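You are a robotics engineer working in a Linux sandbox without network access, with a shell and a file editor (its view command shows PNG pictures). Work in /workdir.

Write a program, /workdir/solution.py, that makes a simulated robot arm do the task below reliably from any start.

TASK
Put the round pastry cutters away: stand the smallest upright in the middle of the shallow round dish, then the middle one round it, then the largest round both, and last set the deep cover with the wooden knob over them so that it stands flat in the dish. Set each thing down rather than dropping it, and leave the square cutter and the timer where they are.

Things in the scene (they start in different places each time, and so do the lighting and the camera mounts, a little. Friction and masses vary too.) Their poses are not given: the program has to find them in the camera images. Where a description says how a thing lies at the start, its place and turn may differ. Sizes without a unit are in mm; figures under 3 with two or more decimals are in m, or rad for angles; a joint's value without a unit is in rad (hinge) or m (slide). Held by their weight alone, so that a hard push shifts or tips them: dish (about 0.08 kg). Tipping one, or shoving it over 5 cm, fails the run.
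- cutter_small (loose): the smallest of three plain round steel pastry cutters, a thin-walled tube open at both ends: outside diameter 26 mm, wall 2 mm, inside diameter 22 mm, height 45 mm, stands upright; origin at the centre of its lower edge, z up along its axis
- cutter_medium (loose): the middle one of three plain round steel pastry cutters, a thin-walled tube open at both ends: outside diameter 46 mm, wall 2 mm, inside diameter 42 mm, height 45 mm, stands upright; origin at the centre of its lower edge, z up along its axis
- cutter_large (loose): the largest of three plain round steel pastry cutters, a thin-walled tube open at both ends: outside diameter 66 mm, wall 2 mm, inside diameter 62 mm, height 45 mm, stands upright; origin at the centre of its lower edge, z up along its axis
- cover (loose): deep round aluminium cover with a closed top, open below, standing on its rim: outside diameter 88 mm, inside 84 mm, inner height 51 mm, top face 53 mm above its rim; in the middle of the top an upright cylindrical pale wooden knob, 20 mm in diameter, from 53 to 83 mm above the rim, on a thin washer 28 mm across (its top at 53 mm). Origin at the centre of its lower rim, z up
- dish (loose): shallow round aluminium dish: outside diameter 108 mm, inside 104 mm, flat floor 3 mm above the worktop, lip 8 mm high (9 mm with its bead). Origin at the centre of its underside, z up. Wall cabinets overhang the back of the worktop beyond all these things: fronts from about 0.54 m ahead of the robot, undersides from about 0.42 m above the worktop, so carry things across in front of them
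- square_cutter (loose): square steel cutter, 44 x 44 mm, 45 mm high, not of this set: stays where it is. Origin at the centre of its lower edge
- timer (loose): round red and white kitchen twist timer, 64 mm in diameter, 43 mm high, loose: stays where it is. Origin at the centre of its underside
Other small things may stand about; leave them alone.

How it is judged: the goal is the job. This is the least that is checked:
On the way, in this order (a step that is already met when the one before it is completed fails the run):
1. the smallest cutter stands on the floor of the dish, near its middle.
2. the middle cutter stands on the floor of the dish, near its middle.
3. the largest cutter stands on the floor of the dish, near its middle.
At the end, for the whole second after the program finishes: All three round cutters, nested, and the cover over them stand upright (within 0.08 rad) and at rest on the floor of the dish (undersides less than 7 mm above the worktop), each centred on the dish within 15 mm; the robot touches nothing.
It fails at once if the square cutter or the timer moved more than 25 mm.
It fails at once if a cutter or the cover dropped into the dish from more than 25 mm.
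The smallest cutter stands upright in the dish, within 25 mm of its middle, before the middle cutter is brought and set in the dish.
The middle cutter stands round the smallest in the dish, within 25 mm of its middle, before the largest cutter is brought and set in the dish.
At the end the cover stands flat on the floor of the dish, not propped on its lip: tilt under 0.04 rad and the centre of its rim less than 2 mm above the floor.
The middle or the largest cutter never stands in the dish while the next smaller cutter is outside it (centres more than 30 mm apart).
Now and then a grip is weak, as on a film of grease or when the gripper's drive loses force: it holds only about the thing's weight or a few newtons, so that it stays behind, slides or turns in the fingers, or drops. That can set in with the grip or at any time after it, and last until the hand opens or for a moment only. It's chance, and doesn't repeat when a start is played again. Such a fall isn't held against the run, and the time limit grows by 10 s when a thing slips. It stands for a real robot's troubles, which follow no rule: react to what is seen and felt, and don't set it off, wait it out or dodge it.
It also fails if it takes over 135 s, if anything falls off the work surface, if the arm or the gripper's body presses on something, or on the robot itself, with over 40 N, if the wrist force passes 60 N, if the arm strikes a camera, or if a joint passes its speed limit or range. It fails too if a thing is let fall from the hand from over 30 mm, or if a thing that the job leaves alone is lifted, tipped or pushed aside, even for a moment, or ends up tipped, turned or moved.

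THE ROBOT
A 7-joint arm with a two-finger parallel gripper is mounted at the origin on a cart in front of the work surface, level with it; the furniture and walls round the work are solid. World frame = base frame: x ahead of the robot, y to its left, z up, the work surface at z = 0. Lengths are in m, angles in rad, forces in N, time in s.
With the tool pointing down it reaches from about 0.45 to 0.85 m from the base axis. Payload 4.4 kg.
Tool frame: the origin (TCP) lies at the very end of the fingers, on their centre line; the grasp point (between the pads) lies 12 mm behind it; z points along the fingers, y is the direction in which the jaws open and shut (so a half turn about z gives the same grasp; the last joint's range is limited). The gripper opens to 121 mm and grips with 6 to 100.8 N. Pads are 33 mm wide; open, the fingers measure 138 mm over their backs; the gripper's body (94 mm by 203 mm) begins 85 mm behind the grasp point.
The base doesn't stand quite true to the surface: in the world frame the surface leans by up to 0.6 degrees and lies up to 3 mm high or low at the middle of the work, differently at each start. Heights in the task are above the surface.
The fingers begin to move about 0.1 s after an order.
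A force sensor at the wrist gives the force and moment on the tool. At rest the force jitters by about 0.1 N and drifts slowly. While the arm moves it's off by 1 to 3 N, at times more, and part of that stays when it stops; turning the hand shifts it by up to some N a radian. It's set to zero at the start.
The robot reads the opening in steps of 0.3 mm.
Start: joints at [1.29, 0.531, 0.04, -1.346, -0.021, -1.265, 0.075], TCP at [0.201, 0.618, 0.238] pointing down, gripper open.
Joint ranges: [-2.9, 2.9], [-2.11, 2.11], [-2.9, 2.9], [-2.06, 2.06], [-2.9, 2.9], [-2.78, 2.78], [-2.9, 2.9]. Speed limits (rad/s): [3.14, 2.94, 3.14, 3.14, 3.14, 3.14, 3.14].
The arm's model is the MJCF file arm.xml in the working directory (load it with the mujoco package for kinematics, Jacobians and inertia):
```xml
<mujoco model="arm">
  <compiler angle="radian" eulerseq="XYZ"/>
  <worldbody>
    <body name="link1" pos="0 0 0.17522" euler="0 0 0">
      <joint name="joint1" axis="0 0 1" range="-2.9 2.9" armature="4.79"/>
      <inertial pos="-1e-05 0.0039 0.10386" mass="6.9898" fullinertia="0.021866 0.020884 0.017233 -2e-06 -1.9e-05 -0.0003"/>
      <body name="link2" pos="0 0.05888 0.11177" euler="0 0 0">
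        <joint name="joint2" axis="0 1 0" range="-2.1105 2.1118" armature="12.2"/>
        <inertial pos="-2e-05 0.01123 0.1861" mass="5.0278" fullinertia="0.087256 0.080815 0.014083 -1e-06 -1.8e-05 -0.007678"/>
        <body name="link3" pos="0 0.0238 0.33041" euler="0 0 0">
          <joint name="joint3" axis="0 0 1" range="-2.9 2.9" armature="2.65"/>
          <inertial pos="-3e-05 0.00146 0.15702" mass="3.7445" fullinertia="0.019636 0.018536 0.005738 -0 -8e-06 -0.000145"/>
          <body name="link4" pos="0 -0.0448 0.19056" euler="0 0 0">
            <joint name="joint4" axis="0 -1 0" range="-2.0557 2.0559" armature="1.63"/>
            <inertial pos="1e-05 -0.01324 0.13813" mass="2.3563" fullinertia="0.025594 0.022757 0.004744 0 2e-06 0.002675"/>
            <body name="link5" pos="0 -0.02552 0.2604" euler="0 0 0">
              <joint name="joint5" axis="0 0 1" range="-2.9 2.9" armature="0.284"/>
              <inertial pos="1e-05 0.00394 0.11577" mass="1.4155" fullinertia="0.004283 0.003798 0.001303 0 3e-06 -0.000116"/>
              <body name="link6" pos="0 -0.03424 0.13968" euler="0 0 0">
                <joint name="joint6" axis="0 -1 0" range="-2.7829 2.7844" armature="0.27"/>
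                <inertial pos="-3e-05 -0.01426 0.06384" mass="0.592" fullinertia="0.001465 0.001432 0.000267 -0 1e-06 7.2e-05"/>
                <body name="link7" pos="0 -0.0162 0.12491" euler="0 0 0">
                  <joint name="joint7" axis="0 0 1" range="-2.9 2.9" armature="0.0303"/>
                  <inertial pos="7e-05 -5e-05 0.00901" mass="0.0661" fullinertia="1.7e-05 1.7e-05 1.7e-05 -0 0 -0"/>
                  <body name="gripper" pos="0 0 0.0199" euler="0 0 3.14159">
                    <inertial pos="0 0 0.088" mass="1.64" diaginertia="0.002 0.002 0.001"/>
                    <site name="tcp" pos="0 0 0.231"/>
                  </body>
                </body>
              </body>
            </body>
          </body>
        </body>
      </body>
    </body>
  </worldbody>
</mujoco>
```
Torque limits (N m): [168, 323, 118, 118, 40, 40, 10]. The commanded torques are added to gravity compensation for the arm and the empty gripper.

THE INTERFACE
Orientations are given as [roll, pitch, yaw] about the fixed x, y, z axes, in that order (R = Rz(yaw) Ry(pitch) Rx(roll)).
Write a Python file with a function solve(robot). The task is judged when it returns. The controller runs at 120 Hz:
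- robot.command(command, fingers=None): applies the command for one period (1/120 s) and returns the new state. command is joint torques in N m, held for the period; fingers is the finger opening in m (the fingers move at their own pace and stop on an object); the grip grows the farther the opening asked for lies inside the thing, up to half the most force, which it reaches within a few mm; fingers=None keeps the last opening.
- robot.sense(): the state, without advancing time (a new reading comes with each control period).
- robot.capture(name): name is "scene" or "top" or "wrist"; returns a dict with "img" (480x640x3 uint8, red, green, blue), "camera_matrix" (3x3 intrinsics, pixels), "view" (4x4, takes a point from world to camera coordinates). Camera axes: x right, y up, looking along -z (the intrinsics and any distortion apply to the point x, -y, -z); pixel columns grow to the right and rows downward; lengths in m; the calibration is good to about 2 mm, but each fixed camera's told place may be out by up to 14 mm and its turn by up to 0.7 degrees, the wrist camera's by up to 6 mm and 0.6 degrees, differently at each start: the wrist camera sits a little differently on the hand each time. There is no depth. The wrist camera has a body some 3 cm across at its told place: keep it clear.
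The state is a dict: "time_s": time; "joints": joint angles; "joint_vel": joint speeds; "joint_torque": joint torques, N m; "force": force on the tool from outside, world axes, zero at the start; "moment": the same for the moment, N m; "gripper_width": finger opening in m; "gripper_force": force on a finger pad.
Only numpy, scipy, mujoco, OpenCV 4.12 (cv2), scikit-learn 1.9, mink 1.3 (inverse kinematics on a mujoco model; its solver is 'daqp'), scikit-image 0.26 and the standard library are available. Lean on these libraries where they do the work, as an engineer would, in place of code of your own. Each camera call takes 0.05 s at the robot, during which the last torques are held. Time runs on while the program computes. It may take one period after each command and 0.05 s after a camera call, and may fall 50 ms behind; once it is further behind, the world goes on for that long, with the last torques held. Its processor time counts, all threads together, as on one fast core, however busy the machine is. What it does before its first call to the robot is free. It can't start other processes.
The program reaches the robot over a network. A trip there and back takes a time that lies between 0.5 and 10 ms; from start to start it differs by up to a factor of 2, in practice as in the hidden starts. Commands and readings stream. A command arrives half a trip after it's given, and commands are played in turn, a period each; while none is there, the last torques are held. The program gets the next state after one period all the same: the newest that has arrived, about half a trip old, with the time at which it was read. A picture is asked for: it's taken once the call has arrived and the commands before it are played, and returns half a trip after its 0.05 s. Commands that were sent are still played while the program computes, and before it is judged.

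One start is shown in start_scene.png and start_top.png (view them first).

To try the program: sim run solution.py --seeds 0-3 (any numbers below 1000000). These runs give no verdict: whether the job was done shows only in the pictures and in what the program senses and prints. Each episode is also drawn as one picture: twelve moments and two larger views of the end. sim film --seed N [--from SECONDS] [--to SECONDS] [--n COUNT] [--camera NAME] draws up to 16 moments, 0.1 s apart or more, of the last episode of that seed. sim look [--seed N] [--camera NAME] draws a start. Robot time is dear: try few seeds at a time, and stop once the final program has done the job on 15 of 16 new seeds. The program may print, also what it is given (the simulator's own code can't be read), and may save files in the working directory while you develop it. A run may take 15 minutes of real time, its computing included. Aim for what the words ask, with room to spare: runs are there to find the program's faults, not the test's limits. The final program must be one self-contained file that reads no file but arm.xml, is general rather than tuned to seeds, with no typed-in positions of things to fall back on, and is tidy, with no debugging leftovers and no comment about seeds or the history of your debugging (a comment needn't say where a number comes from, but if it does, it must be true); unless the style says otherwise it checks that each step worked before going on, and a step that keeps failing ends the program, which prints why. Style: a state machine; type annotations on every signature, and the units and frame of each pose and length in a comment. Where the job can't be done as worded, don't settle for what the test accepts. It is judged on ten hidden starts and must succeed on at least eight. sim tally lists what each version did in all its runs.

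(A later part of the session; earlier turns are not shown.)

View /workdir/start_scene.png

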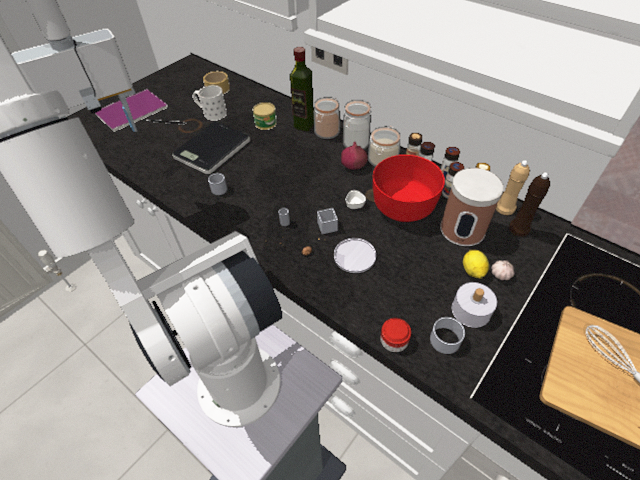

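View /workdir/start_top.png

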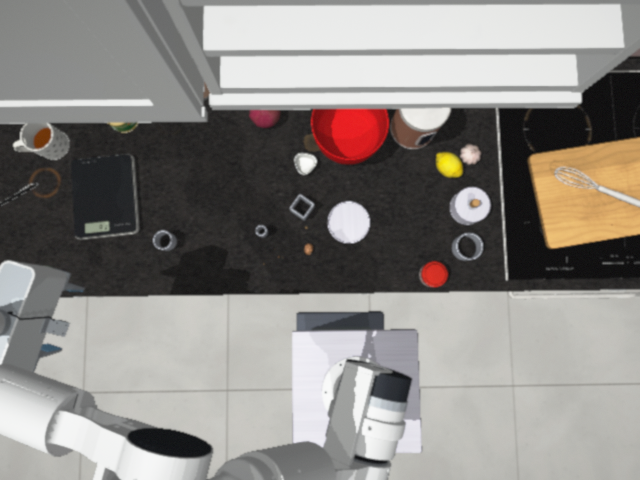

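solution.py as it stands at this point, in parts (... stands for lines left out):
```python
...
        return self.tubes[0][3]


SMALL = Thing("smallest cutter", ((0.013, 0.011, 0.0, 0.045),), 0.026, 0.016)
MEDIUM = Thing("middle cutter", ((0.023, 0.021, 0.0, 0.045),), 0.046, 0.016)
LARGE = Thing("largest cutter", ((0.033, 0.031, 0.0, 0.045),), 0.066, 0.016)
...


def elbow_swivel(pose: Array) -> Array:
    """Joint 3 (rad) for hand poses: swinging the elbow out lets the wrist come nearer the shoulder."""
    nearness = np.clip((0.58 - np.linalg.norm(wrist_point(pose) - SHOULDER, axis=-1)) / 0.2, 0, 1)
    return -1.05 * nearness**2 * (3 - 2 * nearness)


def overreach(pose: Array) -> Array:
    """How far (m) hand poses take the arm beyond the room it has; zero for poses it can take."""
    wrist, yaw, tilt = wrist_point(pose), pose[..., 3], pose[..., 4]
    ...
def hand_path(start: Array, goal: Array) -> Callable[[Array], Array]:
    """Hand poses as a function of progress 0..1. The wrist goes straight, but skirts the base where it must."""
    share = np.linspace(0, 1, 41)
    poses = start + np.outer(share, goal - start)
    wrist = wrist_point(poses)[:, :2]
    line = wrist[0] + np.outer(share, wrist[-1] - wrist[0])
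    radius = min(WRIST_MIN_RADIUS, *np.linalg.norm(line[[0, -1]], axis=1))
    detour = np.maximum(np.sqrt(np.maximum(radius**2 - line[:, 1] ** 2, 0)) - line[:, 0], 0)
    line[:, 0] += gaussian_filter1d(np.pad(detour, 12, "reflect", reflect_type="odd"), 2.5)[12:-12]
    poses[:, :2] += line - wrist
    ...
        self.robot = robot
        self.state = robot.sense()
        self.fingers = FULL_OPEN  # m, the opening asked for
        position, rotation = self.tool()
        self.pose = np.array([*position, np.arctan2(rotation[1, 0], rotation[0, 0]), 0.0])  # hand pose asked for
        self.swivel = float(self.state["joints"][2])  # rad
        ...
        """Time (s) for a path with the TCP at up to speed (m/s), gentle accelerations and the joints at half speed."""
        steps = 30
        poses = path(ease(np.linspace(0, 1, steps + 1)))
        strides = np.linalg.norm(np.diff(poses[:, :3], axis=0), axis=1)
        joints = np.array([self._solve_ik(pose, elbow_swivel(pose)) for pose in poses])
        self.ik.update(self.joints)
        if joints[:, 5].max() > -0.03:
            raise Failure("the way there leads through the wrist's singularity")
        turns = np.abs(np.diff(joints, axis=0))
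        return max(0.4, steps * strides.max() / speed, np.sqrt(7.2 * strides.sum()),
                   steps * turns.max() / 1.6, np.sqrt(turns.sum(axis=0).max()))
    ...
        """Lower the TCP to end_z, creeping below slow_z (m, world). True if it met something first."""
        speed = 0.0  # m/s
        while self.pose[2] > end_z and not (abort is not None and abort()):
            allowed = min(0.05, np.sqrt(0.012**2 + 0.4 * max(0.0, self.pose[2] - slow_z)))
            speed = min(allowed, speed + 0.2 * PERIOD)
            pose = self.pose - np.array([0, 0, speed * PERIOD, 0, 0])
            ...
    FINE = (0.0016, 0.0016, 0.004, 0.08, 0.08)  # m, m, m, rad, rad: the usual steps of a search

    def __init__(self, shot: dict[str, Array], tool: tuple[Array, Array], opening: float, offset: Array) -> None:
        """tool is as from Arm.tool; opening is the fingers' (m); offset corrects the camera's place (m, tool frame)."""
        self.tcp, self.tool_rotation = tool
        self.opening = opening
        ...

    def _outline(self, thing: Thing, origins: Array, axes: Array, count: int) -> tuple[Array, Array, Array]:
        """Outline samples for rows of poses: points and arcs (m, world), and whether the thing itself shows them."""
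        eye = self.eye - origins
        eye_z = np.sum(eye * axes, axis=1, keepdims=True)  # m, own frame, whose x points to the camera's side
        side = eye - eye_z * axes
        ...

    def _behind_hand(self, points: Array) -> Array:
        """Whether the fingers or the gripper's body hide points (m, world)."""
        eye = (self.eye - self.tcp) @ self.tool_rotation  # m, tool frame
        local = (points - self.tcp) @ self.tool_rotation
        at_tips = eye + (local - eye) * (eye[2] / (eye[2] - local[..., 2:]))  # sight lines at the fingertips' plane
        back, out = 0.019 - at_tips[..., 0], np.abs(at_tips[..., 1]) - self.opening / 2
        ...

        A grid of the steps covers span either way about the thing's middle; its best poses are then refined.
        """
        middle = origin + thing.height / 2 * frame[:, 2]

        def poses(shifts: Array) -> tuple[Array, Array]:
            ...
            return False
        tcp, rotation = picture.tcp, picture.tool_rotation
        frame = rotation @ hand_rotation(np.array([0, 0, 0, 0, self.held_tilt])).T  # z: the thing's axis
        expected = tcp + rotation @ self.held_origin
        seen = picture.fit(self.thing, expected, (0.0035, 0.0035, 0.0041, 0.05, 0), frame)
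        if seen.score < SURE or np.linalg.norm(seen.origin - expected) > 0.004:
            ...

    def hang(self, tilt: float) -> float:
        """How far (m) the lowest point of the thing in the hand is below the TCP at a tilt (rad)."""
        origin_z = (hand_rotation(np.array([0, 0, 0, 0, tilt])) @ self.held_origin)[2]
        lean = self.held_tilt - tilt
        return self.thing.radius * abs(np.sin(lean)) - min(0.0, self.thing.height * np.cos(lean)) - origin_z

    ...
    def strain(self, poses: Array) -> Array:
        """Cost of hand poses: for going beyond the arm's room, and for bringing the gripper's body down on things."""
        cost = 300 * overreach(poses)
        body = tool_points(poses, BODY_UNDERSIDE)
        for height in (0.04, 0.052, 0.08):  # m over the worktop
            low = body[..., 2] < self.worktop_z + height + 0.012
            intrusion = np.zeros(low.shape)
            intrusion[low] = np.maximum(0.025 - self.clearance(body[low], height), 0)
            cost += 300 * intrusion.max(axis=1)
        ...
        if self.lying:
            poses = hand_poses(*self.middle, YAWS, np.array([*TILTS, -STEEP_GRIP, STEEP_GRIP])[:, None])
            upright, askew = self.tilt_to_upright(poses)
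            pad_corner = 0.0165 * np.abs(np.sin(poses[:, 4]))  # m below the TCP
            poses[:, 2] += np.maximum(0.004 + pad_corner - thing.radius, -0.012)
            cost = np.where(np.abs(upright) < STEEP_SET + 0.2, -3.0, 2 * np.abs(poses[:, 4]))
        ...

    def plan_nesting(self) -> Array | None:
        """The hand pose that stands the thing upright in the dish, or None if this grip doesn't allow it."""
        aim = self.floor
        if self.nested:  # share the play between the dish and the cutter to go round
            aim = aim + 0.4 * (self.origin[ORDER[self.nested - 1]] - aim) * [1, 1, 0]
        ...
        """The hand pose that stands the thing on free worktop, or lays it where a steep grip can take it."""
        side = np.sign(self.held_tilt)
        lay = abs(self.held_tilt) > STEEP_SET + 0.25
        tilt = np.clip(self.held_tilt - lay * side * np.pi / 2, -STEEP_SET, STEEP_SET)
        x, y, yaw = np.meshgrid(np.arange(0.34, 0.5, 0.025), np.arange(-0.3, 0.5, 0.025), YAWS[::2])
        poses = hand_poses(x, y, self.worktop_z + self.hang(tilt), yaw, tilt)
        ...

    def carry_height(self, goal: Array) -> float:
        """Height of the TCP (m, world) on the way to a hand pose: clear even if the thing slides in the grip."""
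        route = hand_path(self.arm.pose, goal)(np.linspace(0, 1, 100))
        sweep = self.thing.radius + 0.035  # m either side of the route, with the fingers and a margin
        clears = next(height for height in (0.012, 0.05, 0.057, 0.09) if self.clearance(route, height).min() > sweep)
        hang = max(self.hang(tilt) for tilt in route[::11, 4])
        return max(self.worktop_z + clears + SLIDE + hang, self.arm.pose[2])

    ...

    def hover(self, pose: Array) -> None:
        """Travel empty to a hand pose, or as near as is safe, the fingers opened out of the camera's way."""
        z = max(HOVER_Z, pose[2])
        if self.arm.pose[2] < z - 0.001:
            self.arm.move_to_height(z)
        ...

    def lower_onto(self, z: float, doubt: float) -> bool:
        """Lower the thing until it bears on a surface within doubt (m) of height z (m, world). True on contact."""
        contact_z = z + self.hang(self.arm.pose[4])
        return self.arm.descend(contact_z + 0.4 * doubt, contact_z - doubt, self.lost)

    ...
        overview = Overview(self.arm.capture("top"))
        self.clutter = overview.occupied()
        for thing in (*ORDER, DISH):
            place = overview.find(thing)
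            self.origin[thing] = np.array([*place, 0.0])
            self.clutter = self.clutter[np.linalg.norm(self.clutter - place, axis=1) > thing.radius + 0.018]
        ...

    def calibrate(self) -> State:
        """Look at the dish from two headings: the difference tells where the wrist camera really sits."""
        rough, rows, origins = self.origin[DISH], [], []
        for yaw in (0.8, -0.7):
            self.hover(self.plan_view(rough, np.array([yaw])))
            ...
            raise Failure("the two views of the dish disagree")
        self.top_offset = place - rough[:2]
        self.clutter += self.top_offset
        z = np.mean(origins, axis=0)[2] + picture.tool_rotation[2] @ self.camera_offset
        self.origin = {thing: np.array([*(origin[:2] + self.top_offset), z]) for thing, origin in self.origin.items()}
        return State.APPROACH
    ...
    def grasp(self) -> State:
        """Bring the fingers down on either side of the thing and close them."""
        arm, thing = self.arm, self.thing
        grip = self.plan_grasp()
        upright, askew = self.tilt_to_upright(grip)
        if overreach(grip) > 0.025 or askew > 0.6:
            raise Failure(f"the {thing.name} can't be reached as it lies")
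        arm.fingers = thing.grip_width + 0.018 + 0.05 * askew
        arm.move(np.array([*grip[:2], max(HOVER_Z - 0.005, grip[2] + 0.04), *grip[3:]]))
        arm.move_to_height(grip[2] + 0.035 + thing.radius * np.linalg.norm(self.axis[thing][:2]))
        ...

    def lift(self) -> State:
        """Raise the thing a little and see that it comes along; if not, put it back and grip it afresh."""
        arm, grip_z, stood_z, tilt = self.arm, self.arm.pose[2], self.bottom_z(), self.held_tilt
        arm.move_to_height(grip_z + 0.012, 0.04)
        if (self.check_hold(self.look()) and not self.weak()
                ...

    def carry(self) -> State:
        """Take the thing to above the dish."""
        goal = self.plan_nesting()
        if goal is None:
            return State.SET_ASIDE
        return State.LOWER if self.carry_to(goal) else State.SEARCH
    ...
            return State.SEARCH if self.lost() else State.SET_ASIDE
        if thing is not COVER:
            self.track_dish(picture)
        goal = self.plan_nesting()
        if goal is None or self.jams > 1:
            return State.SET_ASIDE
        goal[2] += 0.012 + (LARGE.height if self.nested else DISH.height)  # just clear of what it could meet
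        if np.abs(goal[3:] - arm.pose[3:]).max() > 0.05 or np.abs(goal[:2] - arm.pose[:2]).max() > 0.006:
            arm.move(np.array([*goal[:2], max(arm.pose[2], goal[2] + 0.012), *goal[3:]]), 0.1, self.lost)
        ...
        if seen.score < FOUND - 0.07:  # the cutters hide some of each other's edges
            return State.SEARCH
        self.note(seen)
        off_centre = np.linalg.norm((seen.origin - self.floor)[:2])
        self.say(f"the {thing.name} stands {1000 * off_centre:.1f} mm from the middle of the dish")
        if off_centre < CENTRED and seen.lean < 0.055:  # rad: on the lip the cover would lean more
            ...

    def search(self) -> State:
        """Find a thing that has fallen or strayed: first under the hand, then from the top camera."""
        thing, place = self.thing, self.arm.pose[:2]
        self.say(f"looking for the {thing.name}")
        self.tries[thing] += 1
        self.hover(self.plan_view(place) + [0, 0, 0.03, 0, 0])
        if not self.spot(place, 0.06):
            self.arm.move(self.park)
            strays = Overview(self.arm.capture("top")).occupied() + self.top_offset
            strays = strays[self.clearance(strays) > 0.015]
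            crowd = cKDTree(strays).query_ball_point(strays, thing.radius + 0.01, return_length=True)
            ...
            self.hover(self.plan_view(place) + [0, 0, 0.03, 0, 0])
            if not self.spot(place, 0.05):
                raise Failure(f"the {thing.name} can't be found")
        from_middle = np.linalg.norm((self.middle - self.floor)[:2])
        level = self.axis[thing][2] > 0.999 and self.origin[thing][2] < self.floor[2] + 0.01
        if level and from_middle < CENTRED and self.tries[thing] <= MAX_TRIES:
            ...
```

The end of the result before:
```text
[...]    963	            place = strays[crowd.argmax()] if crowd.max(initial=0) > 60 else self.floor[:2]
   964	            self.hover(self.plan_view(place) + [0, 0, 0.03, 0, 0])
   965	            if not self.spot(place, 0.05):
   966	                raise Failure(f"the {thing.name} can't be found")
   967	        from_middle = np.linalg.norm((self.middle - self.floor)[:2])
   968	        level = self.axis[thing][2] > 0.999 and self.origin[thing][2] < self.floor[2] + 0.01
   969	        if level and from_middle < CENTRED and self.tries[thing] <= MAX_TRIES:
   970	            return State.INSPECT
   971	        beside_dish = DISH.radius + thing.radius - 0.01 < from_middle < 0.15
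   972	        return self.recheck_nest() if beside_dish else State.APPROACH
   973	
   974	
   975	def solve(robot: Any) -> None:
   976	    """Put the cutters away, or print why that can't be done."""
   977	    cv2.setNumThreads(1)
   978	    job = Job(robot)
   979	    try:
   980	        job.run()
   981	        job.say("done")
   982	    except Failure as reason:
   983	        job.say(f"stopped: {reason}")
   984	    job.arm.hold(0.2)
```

```bash
cd /workdir && sed -n 272,318p solution.py; cat ev5.py; cat rec_tail.py; ls data | head -50; sim tally
```

```text
    def set_fingers(self, opening: float) -> None:
        """Ask for an opening (m) and wait until the fingers have got there or stopped."""
        travel = abs(opening - self.state["gripper_width"])
        self.fingers = opening
        if travel > 0.001:
            self.hold(0.3 + travel / 0.15)

    def capture(self, camera: str) -> dict[str, Array]:
        """Come to rest and take a picture. Joint friction holds the arm while the picture is worked on."""
        self.hold(0.2)
        self.integral[:] = 0
        self._send(np.zeros(7))
        return self.robot.capture(camera)


# ----------------------------------------------------------------- the cameras

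FOUND = 0.55  # the least score of a sighting that is believed
SURE = 0.72  # a score that ends the search for a better pose
LEVEL = np.eye(3)  # rotation to the world of a thing that stands
ON_ITS_SIDE = np.roll(LEVEL, 1, axis=0)  # the same for one that lies along world x; its y is up


def project(shot: dict[str, Array], points: Array) -> Array:
    """Pixels (column, row) of points (m, world) in a picture."""
    seen = (points @ shot["view"][:3, :3].T + shot["view"][:3, 3]) * [1, -1, -1] @ shot["camera_matrix"].T
    return seen[..., :2] / seen[..., 2:]


class Overview:
    """The top picture, resampled on a level grid over the front of the worktop."""

    CELL = 0.002  # m
    SEARCHED = ((0.25, 0.64), (-0.44, 0.58))  # m, world: x and y ranges

    def __init__(self, shot: dict[str, Array]) -> None:
        self.shot = shot
        axes = [np.arange(low - 0.06, high + 0.06, self.CELL) for low, high in self.SEARCHED]
        self.grid = np.stack(np.meshgrid(*axes, indexing="ij"), axis=-1)  # m, world x and y

    def _plan_view(self, z: float) -> Array:
        """Colours on the grid at height z (m, world)."""
        pixels = project(self.shot, np.dstack([self.grid, np.full(self.grid.shape[:2], z)]))
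        return cv2.remap(self.shot["img"], pixels.astype(np.float32), None, cv2.INTER_CUBIC)

    def find(self, thing: Thing) -> Array:
        """Likeliest place (m, world x and y) of the upright thing: where a circle of its size stands out all round."""
from ev import *
def job(fn):
    log,caps=pickle.load(open(fn,'rb'));out=[]
    for c in caps:
        if c['name']!='wrist' or not c['fits']:continue
        C=None
        for n,o,a,s in c['fits'][-1:]:
            if a[2]<.99 or (s<.55 and not(n=='cover' and fn.endswith('204703.pkl'))):continue
            C=C or cu(c);r=C.fit(N[n],o+[.001,.001,0],(.005,.005,.004,0,0) if a[2]==1 else (.004,.004,.004,.05,.05))
            out.append((n,'held' if c['st']['gripper_width']<.09 else 'free',r.score,np.linalg.norm((r.origin-o)[:2])*1e3,r.lean,fn[-10:],c['st']['time_s']))
    return out
if __name__=='__main__':
    from multiprocessing import Pool
    R=sum(Pool(4).map(job,sorted(glob.glob('data/r_*'))),[])
    for k in sorted({r[:2] for r in R}):
        a=sorted([r for r in R if r[:2]==k],key=lambda r:r[2]);print(k,len(a),'scores',np.array([r[2] for r in a[:5]]),'max d %.1f'%max(r[3] for r in a),'max lean %.3f'%max(r[4] for r in a),a[0][5:])


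# ---- development recorder
import pickle as _p, time as _t, traceback as _tb
_solve=solve
class _Rec:
    def __init__(s,r):s.r=r;s.log=[];s.caps=[];s.st=None
    def sense(s):s.st=s.r.sense();return s.st
    def command(s,t,f=None):s.st=s.r.command(t,f);s.log.append(dict(s.st,f=f,tau=t));return s.st
    def capture(s,n):c=s.r.capture(n);s.caps.append(dict(c,name=n,st=s.st,fits=[]));return c
def solve(robot):
    R=_Rec(robot);f=CloseUp.fit
    def fit(self,thing,*a,**k):
        r=f(self,thing,*a,**k);R.caps[-1]['fits'].append((thing.name,r.origin,r.axis,r.score));R.caps[-1]['eye']=self.eye;return r
    CloseUp.fit=fit
    try:_solve(R)
    except Exception:_tb.print_exc(file=__import__('sys').stdout)
    finally:
        n='data/r_%d.pkl'%int(_t.time()*100);print(n);_p.dump((R.log,R.caps),open(n,'wb'))
p1_1799216637.pkl
r_179921741415.pkl
r_179921742011.pkl
r_179921760803.pkl
r_179921761478.pkl
r_179921762153.pkl
r_179921762571.pkl
r_179921775478.pkl
r_179921782072.pkl
r_179921846741.pkl
r_179921847879.pkl
r_179921861058.pkl
r_179922007093.pkl
r_179922007267.pkl
r_179922007319.pkl
r_179922010696.pkl
r_179922087820.pkl
r_179922088066.pkl
r_179922088681.pkl
r_179922107751.pkl
r_179922109904.pkl
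r_179922111547.pkl
r_179922138242.pkl
r_179922145955.pkl
r_179922165447.pkl
r_179922182535.pkl
r_179922204703.pkl
r_179922208972.pkl
start_1799215870204.pkl
version 1, p0.py: 1 runs, on seeds 0; peak wrist force 0 N, highest fall 0 mm, largest shift of a thing to be left alone 0 mm
version 2, p1.py: 1 runs, on seeds 0; peak wrist force 10 N, highest fall 0 mm, largest shift of a thing to be left alone 0 mm
version 3, dev.py: 2 runs, on seeds 1,128; peak wrist force 7 N, highest fall 0 mm, largest shift of a thing to be left alone 0 mm
version 4, dev.py: 6 runs, on seeds 2-3,105,115,130,133; peak wrist force 11 N, highest fall 0 mm, largest shift of a thing to be left alone 0 mm
version 5, devi.py: 3 runs, on seeds 4-5,133; peak wrist force 12 N, highest fall 49 mm, largest shift of a thing to be left alone 0 mm
version 6, devi.py: 4 runs, on seeds 5-8; peak wrist force 2 N, highest fall 91 mm, largest shift of a thing to be left alone 0 mm
version 7, devi.py: 3 runs, on seeds 5-7; peak wrist force 1 N, highest fall 0 mm, largest shift of a thing to be left alone 0 mm
version 8, devi.py: 3 runs, on seeds 5-7; peak wrist force 9 N, highest fall 82 mm, largest shift of a thing to be left alone 0 mm
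version 9, devi.py: 2 runs, on seeds 9-10; peak wrist force 11 N, highest fall 56 mm, largest shift of a thing to be left alone 0 mm
version 10, devj.py: 1 runs, on seeds 11; peak wrist force 11 N, highest fall 49 mm, largest shift of a thing to be left alone 0 mm
version 11, devk.py: 1 runs, on seeds 12; peak wrist force 7 N, highest fall 56 mm, largest shift of a thing to be left alone 0 mm
version 12, devi.py: 2 runs, on seeds 9,106; peak wrist force 8 N, highest fall 91 mm, largest shift of a thing to be left alone 0 mm
The program as it stands hasn't run.
```

```bash
cd /workdir && cat ev.py | head -30; cat > ev6.py <<'E'
from ev import *
def job(fn):
    log,caps=pickle.load(open(fn,'rb'));out=[];dish=None
    for c in caps:
        if c['name']!='wrist' or not c['fits']:continue
        for n,o,a,s in c['fits']:
            if n=='dish' and s>.55:dish=o if dish is None else np.array([*o[:2],dish[2]])
        n,o,a,s=c['fits'][0]
        if n=='cover' and c['st']['gripper_width']>.09 and np.linalg.norm((o-dish)[:2])<.03:
            C=cu(c);fl=dish+[0,0,.003]
            for k in range(3):
                f=fl+np.random.default_rng(k).uniform(-.001,.001,3)
                l=C.fit(N[n],f,(.015,.015,.0045,0,0));t=C.fit(N[n],l.origin,(.005,.005,.0041,.1,.1))
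                out.append((fn[-10:],round(c['st']['time_s']),round(l.score,2),round(np.linalg.norm((l.origin-fl)[:2])*1e3,1),round(t.score,2),round(np.linalg.norm((t.origin-fl)[:2])*1e3,1),round(t.lean,3)))
    return out
if __name__=='__main__':
    from multiprocessing import Pool
    for r in sum(Pool(4).map(job,sorted(glob.glob('data/r_*'))),[]):print(*r)
E
python ev6.py
```

```text
# offline: true and false scores on recorded pictures
import sys,pickle,glob,time,numpy as np,mujoco,cv2
from solution import *
np.set_printoptions(precision=2,suppress=True,linewidth=200)
m=mujoco.MjModel.from_xml_path('arm.xml');D=mujoco.MjData(m)
def fk(q):D.qpos[:]=q;mujoco.mj_kinematics(m,D);return D.site_xpos[0].copy(),D.site_xmat[0].reshape(3,3).copy()
def cu(c):
    C=CloseUp(c,fk(c['st']['joints']),c['st']['gripper_width'],np.zeros(3));C.eye=c.get('eye',C.eye);return C
N={t.name:t for t in (*ORDER,DISH)}
def job(fn):
    log,caps=pickle.load(open(fn,'rb'));out=[]
    for c in caps:
        if c['name']!='wrist' or not c['fits'] or c['st']['gripper_width']<.09:continue
        n,o,a,s=c['fits'][-1];C=cu(c);th=N[n];o=o.copy()
        if th is DISH:continue
        t=time.time();r=C.locate(th,o+[.01,-.012,0],.028);t=time.time()-t
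        other=ORDER[(ORDER.index(th)+1)%4];t1=time.time();f=C.locate(other,o,.06)
        out.append('%s %5.1f %s n%d true %.2f lean %.2f d %s t%.1f| false %s %.2f lean %.2f t%.1f'%(fn[-9:-4],c['st']['time_s'],n[:4],len(c['fits']),r.score,r.lean,(r.origin-o)*1e3,t,other.name[:4],f.score,f.lean,time.time()-t1))
    return '\n'.join(out)
if __name__=='__main__':
    from multiprocessing import Pool
    print('\n'.join(Pool(4).map(job,sorted(glob.glob('data/r_*')))))
861058.pkl 122 0.84 0.7 0.86 1.3 0.014
861058.pkl 122 0.84 0.7 0.86 1.2 0.014
861058.pkl 122 0.84 0.8 0.86 1.2 0.013
107751.pkl 83 0.83 0.2 0.85 0.5 0.006
107751.pkl 83 0.83 0.2 0.85 0.5 0.008
107751.pkl 83 0.83 0.2 0.85 0.6 0.007
109904.pkl 89 0.82 0.3 0.84 0.9 0.011
109904.pkl 89 0.82 0.3 0.84 0.9 0.013
109904.pkl 89 0.82 0.2 0.84 0.9 0.017
111547.pkl 99 0.85 0.1 0.86 0.5 0.009
111547.pkl 99 0.85 0.2 0.86 0.5 0.009
111547.pkl 99 0.85 0.2 0.87 0.2 0.006
145955.pkl 128 0.8 0.5 0.81 0.7 0.019
145955.pkl 128 0.79 0.4 0.82 0.6 0.019
145955.pkl 128 0.8 0.4 0.82 0.6 0.019
165447.pkl 92 0.28 9.4 0.3 7.0 0.042
165447.pkl 92 0.28 9.5 0.3 7.1 0.043
165447.pkl 92 0.29 9.7 0.29 10.6 0.02
182535.pkl 85 0.86 7.4 0.86 7.2 0.004
182535.pkl 85 0.86 7.5 0.86 7.3 0.003
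182535.pkl 85 0.86 7.5 0.86 7.3 0.004
182535.pkl 86 0.88 7.4 0.88 7.3 0.004
182535.pkl 86 0.88 7.4 0.88 7.3 0.003
182535.pkl 86 0.88 7.4 0.88 7.3 0.003
182535.pkl 95 0.85 0.9 0.86 1.0 0.001
182535.pkl 95 0.85 0.9 0.86 1.0 0.002
182535.pkl 95 0.85 0.9 0.86 1.0 0.001
204703.pkl 74 0.78 0.3 0.8 0.6 0.02
204703.pkl 74 0.78 0.3 0.8 0.6 0.019
204703.pkl 74 0.78 0.3 0.8 0.6 0.019
204703.pkl 75 0.77 0.2 0.77 0.3 0.006
204703.pkl 75 0.77 0.2 0.77 0.3 0.004
204703.pkl 75 0.77 0.2 0.77 0.3 0.003
204703.pkl 82 0.75 0.3 0.77 0.7 0.013
204703.pkl 82 0.75 0.2 0.77 0.7 0.013
204703.pkl 82 0.75 0.3 0.77 0.6 0.013
208972.pkl 108 0.76 1.2 0.77 1.4 0.01
208972.pkl 108 0.75 1.2 0.77 1.4 0.01
208972.pkl 108 0.76 1.2 0.77 1.4 0.011
```

```bash
cd /workdir && cp solution.py solution_before_comments.py && python - <<'E'
s=open('solution.py').read()
def rep(a,b):
    global s
    assert s.count(a)==1,(a,s.count(a))
    s=s.replace(a,b)
def c(line,comment): rep(line+"\n",line+"  # "+comment+"\n")
rep('SMALL = Thing("smallest cutter"','# Sizes in m, each in the thing\'s own frame.\nSMALL = Thing("smallest cutter"')
c("    poses = start + np.outer(share, goal - start)","hand poses")
c("    wrist = wrist_point(poses)[:, :2]","m, world x and y")
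c("    radius = min(WRIST_MIN_RADIUS, *np.linalg.norm(line[[0, -1]], axis=1))","m from the base axis")
c("    detour = np.maximum(np.sqrt(np.maximum(radius**2 - line[:, 1] ** 2, 0)) - line[:, 0], 0)","m, along world x")
c("        position, rotation = self.tool()","m, world; tool frame to world")
c("        strides = np.linalg.norm(np.diff(poses[:, :3], axis=0), axis=1)","m")
c("        turns = np.abs(np.diff(joints, axis=0))","rad")
c("            allowed = min(0.05, np.sqrt(0.012**2 + 0.4 * max(0.0, self.pose[2] - slow_z)))","m/s")
c('        travel = abs(opening - self.state["gripper_width"])',"m")
c("        eye = self.eye - origins","m, world axes, from each origin")
c("        local = (points - self.tcp) @ self.tool_rotation","m, tool frame")
c("        middle = origin + thing.height / 2 * frame[:, 2]","m, world")
c("        expected = tcp + rotation @ self.held_origin","m, world")
c("        origin_z = (hand_rotation(np.array([0, 0, 0, 0, tilt])) @ self.held_origin)[2]","m above the TCP")
c("        lean = self.held_tilt - tilt","rad")
c("        body = tool_points(poses, BODY_UNDERSIDE)","m, world")
c("            intrusion = np.zeros(low.shape)","m")
c("        aim = self.floor","m, world")
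c("        tilt = np.clip(self.held_tilt - lay * side * np.pi / 2, -STEEP_SET, STEEP_SET)","rad")
c("        route = hand_path(self.arm.pose, goal)(np.linspace(0, 1, 100))","hand poses")
c("        hang = max(self.hang(tilt) for tilt in route[::11, 4])","m below the TCP")
c("        z = max(HOVER_Z, pose[2])","m, world")
c("        contact_z = z + self.hang(self.arm.pose[4])","m, world: of the TCP")
c("            place = overview.find(thing)","m, world x and y")
c("        rough, rows, origins = self.origin[DISH], [], []","rough and origins: m, world")
c("        z = np.mean(origins, axis=0)[2] + picture.tool_rotation[2] @ self.camera_offset","m, world: the worktop")
c("        grip = self.plan_grasp()","hand pose")
c("        upright, askew = self.tilt_to_upright(grip)","rad")
c("        arm.fingers = thing.grip_width + 0.018 + 0.05 * askew","m")
c("        arm, grip_z, stood_z, tilt = self.arm, self.arm.pose[2], self.bottom_z(), self.held_tilt","z: m, world")
rep("""        goal = self.plan_nesting()
        if goal is None:""","""        goal = self.plan_nesting()  # hand pose
        if goal is None:""")
rep("""        goal = self.plan_nesting()
        if goal is None or""","""        goal = self.plan_nesting()  # hand pose
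        if goal is None or""")
rep("# just clear of what it could meet","# m: just clear of what it could meet")
c("        off_centre = np.linalg.norm((seen.origin - self.floor)[:2])","m, level")
c("        thing, place = self.thing, self.arm.pose[:2]","place: m, world x and y")
c('            strays = Overview(self.arm.capture("top")).occupied() + self.top_offset',"m, world x and y")
c("        from_middle = np.linalg.norm((self.middle - self.floor)[:2])","m, level")
open('solution.py','w').write(s)
import ast
print(ast.dump(ast.parse(s))==ast.dump(ast.parse(open('solution_before_comments.py').read())), max(map(len,s.splitlines())))
E
time sim run solution.py --seeds 1000-1003
```

```text
True 120
seed 1000: ran (63.42 s, 1.5 s of it while the program computed)
  peaks (forces smoothed over 0.04 s; joint_speed as a share of its limit): {'wrist_N': 5.73, 'joint_speed': 0.52}
  printed:
      16.7 s  the smallest cutter stands 1.0 mm from the middle of the dish
      33.1 s  the middle cutter stands 1.8 mm from the middle of the dish
      50.7 s  the largest cutter stands 1.6 mm from the middle of the dish
      61.8 s  the cover stands 2.1 mm from the middle of the dish
      61.8 s  done
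seed 1001: ran (65.3 s, 1.43 s of it while the program computed)
  peaks (forces smoothed over 0.04 s; joint_speed as a share of its limit): {'wrist_N': 7.81, 'joint_speed': 0.51}
  printed:
      23.6 s  the smallest cutter stands 0.1 mm from the middle of the dish
      36.8 s  the middle cutter stands 0.2 mm from the middle of the dish
      47.8 s  the largest cutter stands 0.3 mm from the middle of the dish
      63.7 s  the cover stands 0.9 mm from the middle of the dish
      63.7 s  done
seed 1002: ran (59.28 s, 1.61 s of it while the program computed)
  peaks (forces smoothed over 0.04 s; joint_speed as a share of its limit): {'wrist_N': 5.74, 'joint_speed': 0.51}
  printed:
      18.7 s  the smallest cutter stands 0.4 mm from the middle of the dish
      29.5 s  the middle cutter stands 0.1 mm from the middle of the dish
      43.0 s  the largest cutter stands 0.4 mm from the middle of the dish
      57.7 s  the cover stands 0.6 mm from the middle of the dish
      57.7 s  done
seed 1003: ran (70.18 s, 1.52 s of it while the program computed)
  peaks (forces smoothed over 0.04 s; joint_speed as a share of its limit): {'wrist_N': 5.41, 'joint_speed': 0.51}
  printed:
      12.4 s  the fingers didn't close firmly on the smallest cutter
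      25.6 s  the smallest cutter stands 0.8 mm from the middle of the dish
      29.8 s  the fingers didn't close firmly on the middle cutter
      42.1 s  the middle cutter stands 0.7 mm from the middle of the dish
      55.7 s  the largest cutter stands 1.2 mm from the middle of the dish
      68.6 s  the cover stands 0.3 mm from the middle of the dish
      68.6 s  done
seed 1000 drawn, picture: /workdir/pics/film_33_1000.png
seed 1001 drawn, picture: /workdir/pics/film_33_1001.png
seed 1002 drawn, picture: /workdir/pics/film_33_1002.png
seed 1003 drawn, picture: /workdir/pics/film_33_1003.png
4 run

real	3m31.344s
user	0m0.030s
sys	0m0.012s
```

View /workdir/pics/film_33_1000.png

View /workdir/pics/film_33_1001.png

View /workdir/pics/film_33_1002.png

View /workdir/pics/film_33_1003.png

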